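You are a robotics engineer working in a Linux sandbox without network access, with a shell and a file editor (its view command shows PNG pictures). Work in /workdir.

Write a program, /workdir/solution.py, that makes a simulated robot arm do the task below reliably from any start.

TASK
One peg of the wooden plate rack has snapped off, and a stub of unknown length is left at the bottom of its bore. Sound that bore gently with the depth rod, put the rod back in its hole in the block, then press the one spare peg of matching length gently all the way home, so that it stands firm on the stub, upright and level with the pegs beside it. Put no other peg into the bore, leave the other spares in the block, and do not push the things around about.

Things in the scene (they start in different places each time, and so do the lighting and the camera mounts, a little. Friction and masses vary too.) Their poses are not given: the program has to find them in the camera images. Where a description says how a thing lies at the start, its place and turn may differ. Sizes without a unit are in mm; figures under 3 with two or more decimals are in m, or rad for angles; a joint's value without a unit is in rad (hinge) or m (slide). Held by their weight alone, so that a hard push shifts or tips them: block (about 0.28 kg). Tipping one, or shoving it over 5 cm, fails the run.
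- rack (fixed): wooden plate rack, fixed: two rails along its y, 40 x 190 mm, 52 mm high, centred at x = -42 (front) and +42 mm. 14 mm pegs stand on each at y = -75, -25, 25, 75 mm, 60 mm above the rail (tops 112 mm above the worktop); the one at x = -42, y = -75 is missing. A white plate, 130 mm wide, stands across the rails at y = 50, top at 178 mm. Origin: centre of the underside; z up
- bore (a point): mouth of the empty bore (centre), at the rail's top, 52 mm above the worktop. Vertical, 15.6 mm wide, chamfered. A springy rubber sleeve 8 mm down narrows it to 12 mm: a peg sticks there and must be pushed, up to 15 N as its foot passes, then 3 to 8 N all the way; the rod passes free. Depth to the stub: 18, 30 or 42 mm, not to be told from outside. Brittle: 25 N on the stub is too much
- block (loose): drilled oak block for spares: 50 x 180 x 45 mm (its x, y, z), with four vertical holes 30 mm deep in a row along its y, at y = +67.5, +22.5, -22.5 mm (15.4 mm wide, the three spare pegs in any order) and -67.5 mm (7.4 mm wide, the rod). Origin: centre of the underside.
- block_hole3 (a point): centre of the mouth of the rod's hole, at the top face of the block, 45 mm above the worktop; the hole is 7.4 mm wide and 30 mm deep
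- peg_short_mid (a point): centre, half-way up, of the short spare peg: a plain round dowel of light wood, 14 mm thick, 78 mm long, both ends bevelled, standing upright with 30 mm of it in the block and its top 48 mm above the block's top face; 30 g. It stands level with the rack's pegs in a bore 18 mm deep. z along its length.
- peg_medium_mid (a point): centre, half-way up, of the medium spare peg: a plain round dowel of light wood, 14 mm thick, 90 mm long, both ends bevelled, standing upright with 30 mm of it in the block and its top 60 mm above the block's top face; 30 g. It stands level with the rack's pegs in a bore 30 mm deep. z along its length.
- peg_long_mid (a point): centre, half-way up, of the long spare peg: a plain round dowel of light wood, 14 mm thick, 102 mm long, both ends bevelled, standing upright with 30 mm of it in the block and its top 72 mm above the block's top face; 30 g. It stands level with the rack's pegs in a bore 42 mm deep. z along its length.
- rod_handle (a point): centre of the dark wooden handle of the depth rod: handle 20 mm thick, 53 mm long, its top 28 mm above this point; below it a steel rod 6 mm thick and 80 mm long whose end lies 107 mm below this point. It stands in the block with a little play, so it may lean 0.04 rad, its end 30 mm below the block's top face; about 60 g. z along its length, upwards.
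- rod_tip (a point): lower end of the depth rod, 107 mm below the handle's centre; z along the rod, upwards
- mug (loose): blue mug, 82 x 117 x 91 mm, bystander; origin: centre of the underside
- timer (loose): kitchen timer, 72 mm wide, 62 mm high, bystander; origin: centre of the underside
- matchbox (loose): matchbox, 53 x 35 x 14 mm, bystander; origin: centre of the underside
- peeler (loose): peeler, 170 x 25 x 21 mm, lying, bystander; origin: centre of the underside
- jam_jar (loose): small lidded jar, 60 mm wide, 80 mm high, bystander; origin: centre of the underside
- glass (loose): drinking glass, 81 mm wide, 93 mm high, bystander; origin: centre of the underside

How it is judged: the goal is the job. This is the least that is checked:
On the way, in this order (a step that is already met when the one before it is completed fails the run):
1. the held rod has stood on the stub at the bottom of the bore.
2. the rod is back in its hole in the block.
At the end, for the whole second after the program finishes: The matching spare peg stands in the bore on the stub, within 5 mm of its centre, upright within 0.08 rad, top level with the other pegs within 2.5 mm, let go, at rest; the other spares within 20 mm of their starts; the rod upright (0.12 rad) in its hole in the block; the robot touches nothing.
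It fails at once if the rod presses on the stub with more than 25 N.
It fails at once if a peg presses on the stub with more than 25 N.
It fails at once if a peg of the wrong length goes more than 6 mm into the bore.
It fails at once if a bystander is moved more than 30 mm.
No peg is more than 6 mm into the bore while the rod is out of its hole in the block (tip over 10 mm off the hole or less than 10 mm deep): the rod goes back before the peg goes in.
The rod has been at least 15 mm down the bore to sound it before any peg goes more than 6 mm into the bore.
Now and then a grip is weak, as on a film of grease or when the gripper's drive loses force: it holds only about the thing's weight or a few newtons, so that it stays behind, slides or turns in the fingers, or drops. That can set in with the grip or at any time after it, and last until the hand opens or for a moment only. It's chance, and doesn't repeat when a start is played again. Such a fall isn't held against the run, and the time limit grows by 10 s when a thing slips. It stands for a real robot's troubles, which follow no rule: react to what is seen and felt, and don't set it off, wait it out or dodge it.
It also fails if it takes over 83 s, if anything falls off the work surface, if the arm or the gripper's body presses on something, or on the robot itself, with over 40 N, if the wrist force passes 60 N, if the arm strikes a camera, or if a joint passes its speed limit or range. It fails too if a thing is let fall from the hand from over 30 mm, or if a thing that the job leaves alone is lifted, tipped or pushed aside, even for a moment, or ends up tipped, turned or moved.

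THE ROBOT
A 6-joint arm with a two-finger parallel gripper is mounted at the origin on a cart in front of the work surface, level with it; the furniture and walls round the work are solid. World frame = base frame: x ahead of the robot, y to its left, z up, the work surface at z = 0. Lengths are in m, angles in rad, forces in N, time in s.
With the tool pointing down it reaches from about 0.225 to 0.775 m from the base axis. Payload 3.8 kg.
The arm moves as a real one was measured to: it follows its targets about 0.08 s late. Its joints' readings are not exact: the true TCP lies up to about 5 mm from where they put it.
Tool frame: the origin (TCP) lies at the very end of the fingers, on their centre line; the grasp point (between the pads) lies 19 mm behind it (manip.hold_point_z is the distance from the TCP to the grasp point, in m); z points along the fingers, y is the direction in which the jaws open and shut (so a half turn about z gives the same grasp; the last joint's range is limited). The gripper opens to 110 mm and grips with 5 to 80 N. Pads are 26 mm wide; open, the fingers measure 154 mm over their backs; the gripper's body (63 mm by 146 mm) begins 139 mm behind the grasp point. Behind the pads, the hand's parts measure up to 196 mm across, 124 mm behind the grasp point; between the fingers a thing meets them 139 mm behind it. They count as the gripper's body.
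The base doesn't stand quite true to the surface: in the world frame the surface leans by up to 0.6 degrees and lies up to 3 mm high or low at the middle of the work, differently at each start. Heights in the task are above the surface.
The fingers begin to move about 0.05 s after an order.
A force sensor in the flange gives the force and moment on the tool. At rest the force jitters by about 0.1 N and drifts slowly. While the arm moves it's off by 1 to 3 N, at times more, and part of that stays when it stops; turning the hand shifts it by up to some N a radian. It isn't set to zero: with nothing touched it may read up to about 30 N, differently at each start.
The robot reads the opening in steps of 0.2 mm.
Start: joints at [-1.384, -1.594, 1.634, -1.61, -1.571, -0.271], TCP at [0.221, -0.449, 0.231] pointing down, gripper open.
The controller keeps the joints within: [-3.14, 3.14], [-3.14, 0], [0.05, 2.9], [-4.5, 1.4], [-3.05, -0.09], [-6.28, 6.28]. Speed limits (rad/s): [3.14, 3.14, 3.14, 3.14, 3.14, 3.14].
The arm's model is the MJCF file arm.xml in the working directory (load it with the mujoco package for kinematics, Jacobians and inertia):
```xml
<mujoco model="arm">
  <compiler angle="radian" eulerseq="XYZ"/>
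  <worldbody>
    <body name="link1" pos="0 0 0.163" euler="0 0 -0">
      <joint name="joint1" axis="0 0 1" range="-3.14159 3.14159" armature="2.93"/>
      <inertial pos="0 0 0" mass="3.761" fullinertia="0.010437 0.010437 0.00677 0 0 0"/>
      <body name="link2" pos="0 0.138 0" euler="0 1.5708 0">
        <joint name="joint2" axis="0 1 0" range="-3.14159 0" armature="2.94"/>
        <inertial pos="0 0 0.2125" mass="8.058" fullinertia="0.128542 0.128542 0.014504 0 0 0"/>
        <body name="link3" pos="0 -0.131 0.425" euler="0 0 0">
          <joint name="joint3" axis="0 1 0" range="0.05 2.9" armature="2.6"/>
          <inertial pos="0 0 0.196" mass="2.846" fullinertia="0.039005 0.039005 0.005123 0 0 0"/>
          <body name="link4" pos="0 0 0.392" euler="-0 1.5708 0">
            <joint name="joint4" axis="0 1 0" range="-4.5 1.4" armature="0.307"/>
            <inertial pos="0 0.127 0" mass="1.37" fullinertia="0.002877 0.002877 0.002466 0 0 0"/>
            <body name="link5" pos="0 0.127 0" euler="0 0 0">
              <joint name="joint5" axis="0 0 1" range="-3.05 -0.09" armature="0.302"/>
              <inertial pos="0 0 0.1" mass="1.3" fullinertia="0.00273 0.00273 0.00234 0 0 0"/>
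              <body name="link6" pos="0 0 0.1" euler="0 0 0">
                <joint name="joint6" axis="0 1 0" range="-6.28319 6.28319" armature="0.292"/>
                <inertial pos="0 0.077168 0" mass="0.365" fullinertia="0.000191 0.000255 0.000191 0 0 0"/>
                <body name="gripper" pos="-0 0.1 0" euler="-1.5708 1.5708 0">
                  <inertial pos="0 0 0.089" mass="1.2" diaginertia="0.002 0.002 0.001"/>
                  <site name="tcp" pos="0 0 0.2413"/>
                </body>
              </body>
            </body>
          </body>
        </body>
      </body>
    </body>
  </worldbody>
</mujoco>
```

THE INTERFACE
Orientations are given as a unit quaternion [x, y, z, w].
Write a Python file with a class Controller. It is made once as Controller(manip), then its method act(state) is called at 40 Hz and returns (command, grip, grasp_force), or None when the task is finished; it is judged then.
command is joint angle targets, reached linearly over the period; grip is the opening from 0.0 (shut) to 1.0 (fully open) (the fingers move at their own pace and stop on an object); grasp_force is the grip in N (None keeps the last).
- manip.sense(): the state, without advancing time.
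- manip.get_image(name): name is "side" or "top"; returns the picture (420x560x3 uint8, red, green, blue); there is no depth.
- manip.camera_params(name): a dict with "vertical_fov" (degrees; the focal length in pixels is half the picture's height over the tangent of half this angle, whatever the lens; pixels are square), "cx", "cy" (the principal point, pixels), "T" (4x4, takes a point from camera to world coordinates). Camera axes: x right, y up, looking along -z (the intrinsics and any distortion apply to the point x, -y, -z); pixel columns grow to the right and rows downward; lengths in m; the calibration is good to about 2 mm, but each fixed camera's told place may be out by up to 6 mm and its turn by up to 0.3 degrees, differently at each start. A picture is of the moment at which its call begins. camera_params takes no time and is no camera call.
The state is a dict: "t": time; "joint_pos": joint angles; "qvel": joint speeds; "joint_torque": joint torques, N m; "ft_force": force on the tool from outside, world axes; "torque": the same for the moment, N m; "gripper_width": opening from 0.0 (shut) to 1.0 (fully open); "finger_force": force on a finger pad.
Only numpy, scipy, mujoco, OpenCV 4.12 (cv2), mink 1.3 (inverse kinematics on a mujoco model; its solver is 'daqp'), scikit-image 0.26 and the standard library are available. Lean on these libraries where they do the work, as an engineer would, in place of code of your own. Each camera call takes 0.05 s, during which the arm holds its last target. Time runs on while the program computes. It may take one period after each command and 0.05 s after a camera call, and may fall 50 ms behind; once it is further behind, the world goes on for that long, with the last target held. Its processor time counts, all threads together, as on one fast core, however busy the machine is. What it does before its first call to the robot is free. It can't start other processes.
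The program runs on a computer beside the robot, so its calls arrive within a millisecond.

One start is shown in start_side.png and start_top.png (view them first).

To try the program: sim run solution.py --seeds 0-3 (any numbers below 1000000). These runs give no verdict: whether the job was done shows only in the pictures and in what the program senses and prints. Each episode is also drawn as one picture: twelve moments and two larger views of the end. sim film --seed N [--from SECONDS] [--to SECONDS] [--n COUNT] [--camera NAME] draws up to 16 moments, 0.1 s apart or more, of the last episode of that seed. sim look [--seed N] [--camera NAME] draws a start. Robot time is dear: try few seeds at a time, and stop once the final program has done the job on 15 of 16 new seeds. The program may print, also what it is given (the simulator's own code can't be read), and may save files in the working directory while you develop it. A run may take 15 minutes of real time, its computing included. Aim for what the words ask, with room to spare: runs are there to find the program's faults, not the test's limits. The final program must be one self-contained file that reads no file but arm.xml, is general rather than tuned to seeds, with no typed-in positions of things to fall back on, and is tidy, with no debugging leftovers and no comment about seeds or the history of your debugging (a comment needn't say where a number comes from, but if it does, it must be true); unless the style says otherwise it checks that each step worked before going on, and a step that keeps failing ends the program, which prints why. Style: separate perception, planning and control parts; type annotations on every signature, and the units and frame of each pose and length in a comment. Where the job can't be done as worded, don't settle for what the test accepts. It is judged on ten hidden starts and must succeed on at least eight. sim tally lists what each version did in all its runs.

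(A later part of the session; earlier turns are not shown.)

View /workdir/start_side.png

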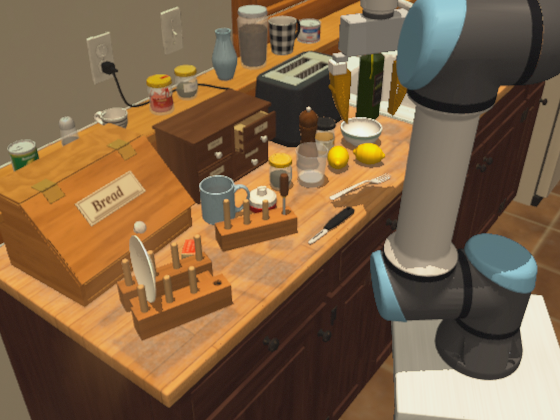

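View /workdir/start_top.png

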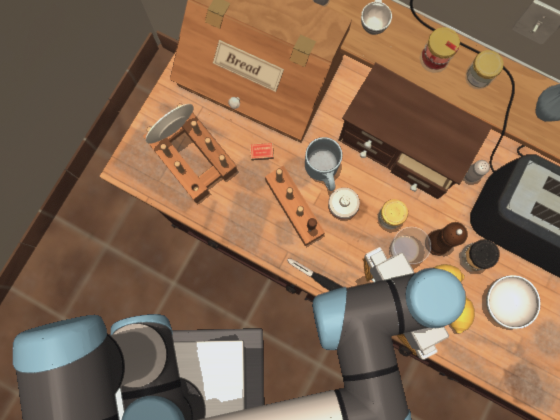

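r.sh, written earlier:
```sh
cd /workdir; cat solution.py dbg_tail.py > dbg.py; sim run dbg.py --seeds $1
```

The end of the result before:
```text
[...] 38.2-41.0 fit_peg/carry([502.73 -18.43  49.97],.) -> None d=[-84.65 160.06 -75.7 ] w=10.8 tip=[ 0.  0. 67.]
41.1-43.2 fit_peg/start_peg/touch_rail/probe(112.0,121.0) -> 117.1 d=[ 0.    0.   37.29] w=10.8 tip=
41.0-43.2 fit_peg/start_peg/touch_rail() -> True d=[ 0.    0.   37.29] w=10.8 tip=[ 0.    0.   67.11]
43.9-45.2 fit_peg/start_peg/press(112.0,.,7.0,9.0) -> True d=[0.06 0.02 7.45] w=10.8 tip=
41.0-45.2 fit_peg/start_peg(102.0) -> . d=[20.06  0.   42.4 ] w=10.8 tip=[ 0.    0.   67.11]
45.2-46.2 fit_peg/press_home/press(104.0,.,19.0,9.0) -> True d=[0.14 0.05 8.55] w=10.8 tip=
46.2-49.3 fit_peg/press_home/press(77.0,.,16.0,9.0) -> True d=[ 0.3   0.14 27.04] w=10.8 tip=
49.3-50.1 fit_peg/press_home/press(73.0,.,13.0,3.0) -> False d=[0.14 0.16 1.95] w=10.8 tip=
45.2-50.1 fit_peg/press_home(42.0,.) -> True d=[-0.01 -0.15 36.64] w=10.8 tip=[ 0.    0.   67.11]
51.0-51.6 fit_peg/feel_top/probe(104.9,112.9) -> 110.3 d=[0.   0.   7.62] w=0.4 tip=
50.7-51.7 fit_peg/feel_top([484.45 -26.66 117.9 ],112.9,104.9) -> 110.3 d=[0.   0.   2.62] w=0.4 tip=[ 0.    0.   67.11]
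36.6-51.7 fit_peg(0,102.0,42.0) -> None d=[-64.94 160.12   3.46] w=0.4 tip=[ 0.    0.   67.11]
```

View /workdir/pics/film_17_1.png

```bash
cd /workdir; cat > prof.py <<'E'
import pickle,sys,numpy as np
np.set_printoptions(precision=1,suppress=True,linewidth=200)
d=pickle.load(open(f'data/r_{sys.argv[1]}.pkl','rb'));t0,t1,k=float(sys.argv[2]),float(sys.argv[3]),int(sys.argv[4])
L=[r for r in d['log'] if t0<=r[1][0]<=t1];z=L[0][1]
for tag,r in L[::k]: print(f'{r[0]:.2f}',tag[-28:],r[4:7]*1000,f'{r[3]*1000:.1f}',r[7:10]-z[7:10],r[10:12]*1000,f'{r[12]:.1f}')
E
python prof.py 568_271 41.9 48.5 4; sh r.sh 3-10
```

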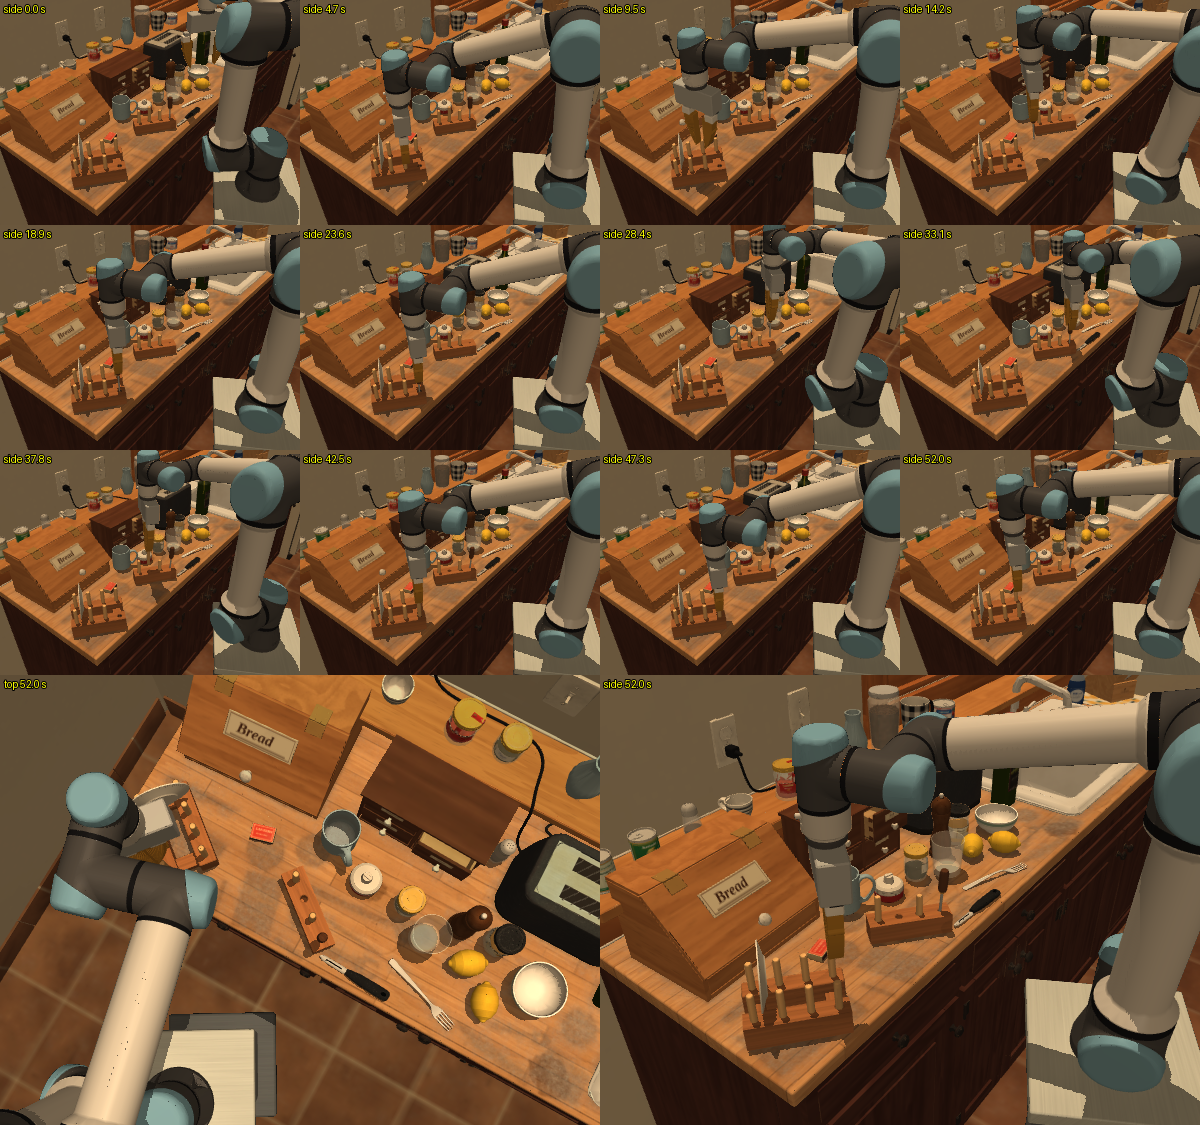

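```text
41.90 fit_peg/start_peg [489.7  18.3 117. ] 117.0 [0. 0. 0.] [ 0.  10.8] 40.0
42.00 fit_peg/start_peg/press [489.7  18.3 117. ] 116.7 [0.2 0.1 0.2] [ 0.  10.8] 40.0
42.10 fit_peg/start_peg/press [489.7  18.3 116.7] 116.2 [ 0.1 -0.1  0.2] [ 0.  10.8] 40.0
42.20 fit_peg/start_peg/press [489.7  18.3 116.1] 115.6 [-0.1 -0.   0.2] [ 0.  10.8] 40.0
42.30 fit_peg/start_peg/press [489.7  18.3 115.6] 115.1 [0.2 0.  0.1] [ 0.  10.8] 40.0
42.40 fit_peg/start_peg/press [489.7  18.3 115. ] 114.6 [-0.2  0.1  0.3] [ 0.  10.8] 40.0
42.50 fit_peg/start_peg/press [489.7  18.3 114.5] 114.0 [-0.   0.2  0. ] [ 0.  10.8] 40.0
42.60 fit_peg/start_peg/press [489.7  18.3 113.9] 113.4 [-0.4  0.5 -0. ] [ 0.  10.8] 40.0
42.70 fit_peg/start_peg/press [489.7  18.3 113.4] 112.9 [-0.   0.5 -0.3] [ 0.  10.8] 40.0
42.80 fit_peg/start_peg/press [489.7  18.3 112.8] 112.3 [-0.2 -0.4 -0.3] [ 0.  10.8] 40.0
42.90 fit_peg/start_peg/press [489.7  18.3 112.2] 111.7 [-0.6  0.1 -0.4] [ 0.  10.8] 40.0
43.00 fit_peg/start_peg/press [489.7  18.3 111.6] 111.1 [-0.4 -0.1 -0. ] [ 0.  10.8] 40.0
43.10 fit_peg/start_peg/press [489.6  18.3 111.1] 110.6 [-0.8  0.3  0. ] [ 0.  10.8] 40.0
43.20 fit_peg/start_peg/press [489.6  18.3 110.5] 110.0 [-0.4  0.6 -0. ] [ 0.  10.8] 40.0
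43.30 fit_peg/press_home/press [489.6  18.3 110. ] 109.4 [-0.4  0.8  0.1] [ 0.  10.8] 40.0
43.40 fit_peg/press_home/press [489.6  18.3 109.3] 108.5 [-0.6  0.1  0.1] [ 0.  10.8] 40.0
43.50 fit_peg/press_home/press [489.6  18.3 108.4] 107.6 [0.4 0.3 0.2] [ 0.  10.8] 40.0
43.60 fit_peg/press_home/press [489.6  18.3 107.5] 106.7 [-0.   0.4  0.4] [ 0.  10.8] 40.0
43.70 fit_peg/press_home/press [489.8  18.3 106.8] 105.8 [-0.3  0.3  3.8] [ 0.  10.8] 40.0
43.80 fit_peg/press_home/press [489.8  18.3 105.9] 104.9 [-0.3  0.4  4.3] [ 0.  10.8] 40.0
43.90 fit_peg/press_home/press [490.   18.3 105.3] 104.0 [-0.7  0.2  8.1] [ 0.  10.8] 40.0
44.00 fit_peg/press_home/press [490.   18.3 104.4] 103.1 [-1.1  0.3  7.9] [ 0.  10.8] 40.0
44.10 fit_peg/press_home/press [489.9  18.3 103.5] 102.2 [-0.8  0.1  5.9] [ 0.  10.8] 40.0
44.20 fit_peg/press_home/press [489.9  18.3 102.5] 101.3 [-0.5  0.6  6.3] [ 0.  10.8] 40.0
44.30 fit_peg/press_home/press [489.9  18.3 101.6] 100.4 [-0.8  0.8  5. ] [ 0.  10.8] 40.0
44.40 fit_peg/press_home/press [489.8  18.3 100.7] 99.6 [-1.2  1.   6.1] [ 0.  10.8] 40.0
44.50 fit_peg/press_home/press [489.8  18.3  99.9] 98.8 [-0.7  0.9  6.2] [ 0.  10.8] 40.0
44.60 fit_peg/press_home/press [489.8  18.3  99.1] 97.9 [-0.5  0.7  5. ] [ 0.  10.8] 40.0
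44.70 fit_peg/press_home/press [489.8  18.4  98.2] 97.0 [-0.8  0.5  4.9] [ 0.  10.8] 40.0
44.80 fit_peg/press_home/press [489.8  18.4  97.4] 96.2 [-0.4  0.4  4.9] [ 0.  10.8] 40.0
44.90 fit_peg/press_home/press [489.8  18.4  96.5] 95.3 [-0.7  0.1  5.5] [ 0.  10.8] 40.0
45.00 fit_peg/press_home/press [489.8  18.4  95.6] 94.5 [-0.6  0.3  7. ] [ 0.  10.8] 40.0
45.10 fit_peg/press_home/press [489.7  18.3  94.8] 93.6 [-1.2  0.3  5.6] [ 0.  10.8] 40.0
45.20 fit_peg/press_home/press [489.8  18.4  94. ] 92.9 [-1.   0.7  6. ] [ 0.  10.8] 40.0
45.30 fit_peg/press_home/press [489.7  18.4  93.1] 92.0 [-0.6  0.7  5.9] [ 0.  10.8] 40.0
45.40 fit_peg/press_home/press [489.7  18.4  92.3] 91.2 [-0.4  0.6  7.4] [ 0.  10.8] 40.0
45.50 fit_peg/press_home/press [489.7  18.4  91.5] 90.4 [-0.5  0.4  5.2] [ 0.  10.8] 40.0
45.60 fit_peg/press_home/press [489.7  18.4  90.7] 89.6 [-0.5  0.3  6.1] [ 0.  10.8] 40.0
45.70 fit_peg/press_home/press [489.7  18.4  89.9] 88.8 [-0.8 -0.1  5.7] [ 0.  10.8] 40.0
45.80 fit_peg/press_home/press [489.7  18.4  89.1] 87.9 [-0.7  0.   5. ] [ 0.  10.8] 40.0
45.90 fit_peg/press_home/press [489.7  18.4  88.2] 87.1 [-1.2  0.3  6. ] [ 0.  10.8] 40.0
46.00 fit_peg/press_home/press [489.6  18.4  87.4] 86.3 [-1.4  0.5  7. ] [ 0.  10.8] 40.0
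46.10 fit_peg/press_home/press [489.6  18.4  86.6] 85.4 [-1.   1.   4.9] [ 0.  10.8] 40.0
46.20 fit_peg/press_home/press [489.6  18.4  85.7] 84.6 [-1.1  0.2  5.3] [ 0.  10.8] 40.0
46.30 fit_peg/press_home/press [489.5  18.4  84.9] 83.7 [-0.9  0.4  5.1] [ 0.  10.8] 40.0
46.40 fit_peg/press_home/press [489.5  18.4  84.1] 83.0 [-0.8  0.5  6.2] [ 0.  10.8] 40.0
46.50 fit_peg/press_home/press [489.5  18.4  83.3] 82.1 [-1.1  0.4  6. ] [ 0.  10.8] 40.0
46.60 fit_peg/press_home/press [489.5  18.4  82.5] 81.3 [-1.  -0.   5.2] [ 0.  10.8] 40.0
46.70 fit_peg/press_home/press [489.5  18.4  81.7] 80.5 [-0.7 -0.   6.3] [ 0.  10.8] 40.0
46.80 fit_peg/press_home/press [489.5  18.4  80.9] 79.7 [-0.   0.1  5.5] [ 0.  10.8] 40.0
46.90 fit_peg/press_home/press [489.5  18.4  80.1] 78.9 [-0.1  0.4  4.9] [ 0.  10.8] 40.0
47.00 fit_peg/press_home/press [489.4  18.4  79.2] 78.1 [-0.7  0.5  7. ] [ 0.  10.8] 40.0
47.10 fit_peg/press_home/press [489.5  18.4  78.5] 77.3 [-0.4  0.6  5.7] [ 0.  10.8] 40.0
47.20 fit_peg/press_home/press [489.4  18.4  77.7] 76.5 [-0.9  0.1  5.8] [ 0.  10.8] 40.0
47.30 fit_peg/press_home/press [489.4  18.4  76.9] 75.7 [-0.8  0.   5. ] [ 0.  10.8] 40.0
47.40 fit_peg/press_home/press [489.4  18.4  76. ] 74.9 [-0.6 -0.1  5.4] [ 0.  10.8] 40.0
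47.50 fit_peg/press_home/press [489.4  18.4  75.2] 74.1 [-0.5  0.   6.4] [ 0.  10.8] 40.0
47.60 fit_peg/press_home/press [489.4  18.4  74.5] 73.8 [-0.2 -0.2  4.9] [ 0.  10.8] 40.0
47.70 fit_peg/press_home/press [489.3  18.4  74.1] 73.5 [-0.5 -0.   6.2] [ 0.  10.8] 40.0
47.80 fit_peg/press_home/press [489.3  18.4  73.8] 73.2 [-0.3  0.1  6.4] [ 0.  10.8] 40.0
47.90 fit_peg/press_home/press [489.4  18.4  73.5] 72.9 [-0.4  0.2  6.5] [ 0.  10.8] 40.0
48.00 fit_peg/press_home/press [489.4  18.4  73.2] 72.6 [-0.3  0.2  6.7] [ 0.  10.8] 40.0
48.10 fit_peg/press_home/press [489.5  18.4  73.1] 72.3 [-1.   0.6  9.9] [ 0.  10.8] 40.0
48.20 fit_peg/press_home/press [489.6  18.4  73. ] 72.1 [-0.9  0.5 12.3] [ 0.  10.8] 40.0
48.30 fit_peg/press_home/press [489.6  18.4  72.9] 72.1 [-1.3  0.7 13.1] [ 0.  10.8] 40.0
48.40 fit_peg [489.6  18.4  72.9] 72.9 [-0.8  0.7 12.9] [26.  10.8] 40.0
48.50 fit_peg [489.6  18.4  73.1] 72.9 [0.5 0.4 0.9] [26.  18.7] 0.0
seed 3: ran (50.02 s, 0.24 s of it while the program computed)
  peaks (forces smoothed over 0.04 s; joint_speed as a share of its limit): {'wrist_N': 12.0, 'joint_speed': 0.8}
  printed:
    key 569_302
    Done: the bore is 30 mm deep, and the 90 mm peg stands level with its neighbour.
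seed 4: ran (51.97 s, 0.24 s of it while the program computed)
  peaks (forces smoothed over 0.04 s; joint_speed as a share of its limit): {'wrist_N': 12.36, 'joint_speed': 0.76}
  printed:
    key 569_213
    Done: the bore is 42 mm deep, and the 102 mm peg stands level with its neighbour.
seed 5: ran (52.19 s, 0.22 s of it while the program computed)
  peaks (forces smoothed over 0.04 s; joint_speed as a share of its limit): {'wrist_N': 12.11, 'joint_speed': 0.62}
  printed:
    key 565_305
    Done: the bore is 42 mm deep, and the 102 mm peg stands level with its neighbour.
seed 6: ran (51.13 s, 0.26 s of it while the program computed)
  peaks (forces smoothed over 0.04 s; joint_speed as a share of its limit): {'wrist_N': 12.19, 'joint_speed': 0.62}
  printed:
    key 591_231
    Done: the bore is 42 mm deep, and the 102 mm peg stands level with its neighbour.
seed 7: ran (46.58 s, 0.4 s of it while the program computed)
  peaks (forces smoothed over 0.04 s; joint_speed as a share of its limit): {'wrist_N': 12.35, 'joint_speed': 0.62}
  printed:
    key 561_223
    Done: the bore is 18 mm deep, and the 78 mm peg stands level with its neighbour.
seed 8: ran (46.44 s, 0.14 s of it while the program computed)
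  peaks (forces smoothed over 0.04 s; joint_speed as a share of its limit): {'wrist_N': 12.29, 'joint_speed': 0.74}
  printed:
    key 548_255
    Done: the bore is 18 mm deep, and the 78 mm peg stands level with its neighbour.
seed 9: ran (51.78 s, 0.26 s of it while the program computed)
  peaks (forces smoothed over 0.04 s; joint_speed as a share of its limit): {'wrist_N': 12.3, 'joint_speed': 0.73}
  printed:
    key 493_318
    Done: the bore is 42 mm deep, and the 102 mm peg stands level with its neighbour.
seed 10: ran (45.88 s, 0.26 s of it while the program computed)
  peaks (forces smoothed over 0.04 s; joint_speed as a share of its limit): {'wrist_N': 12.28, 'joint_speed': 0.75}
  printed:
    key 566_200
    Done: the bore is 18 mm deep, and the 78 mm peg stands level with its neighbour.
seed 3 drawn, picture: /workdir/pics/film_25_3.png
seed 4 drawn, picture: /workdir/pics/film_25_4.png
seed 5 drawn, picture: /workdir/pics/film_25_5.png
seed 6 drawn, picture: /workdir/pics/film_25_6.png
seed 7 drawn, picture: /workdir/pics/film_25_7.png
seed 8 drawn, picture: /workdir/pics/film_25_8.png
seed 9 drawn, picture: /workdir/pics/film_25_9.png
seed 10 drawn, picture: /workdir/pics/film_25_10.png
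8 run
```

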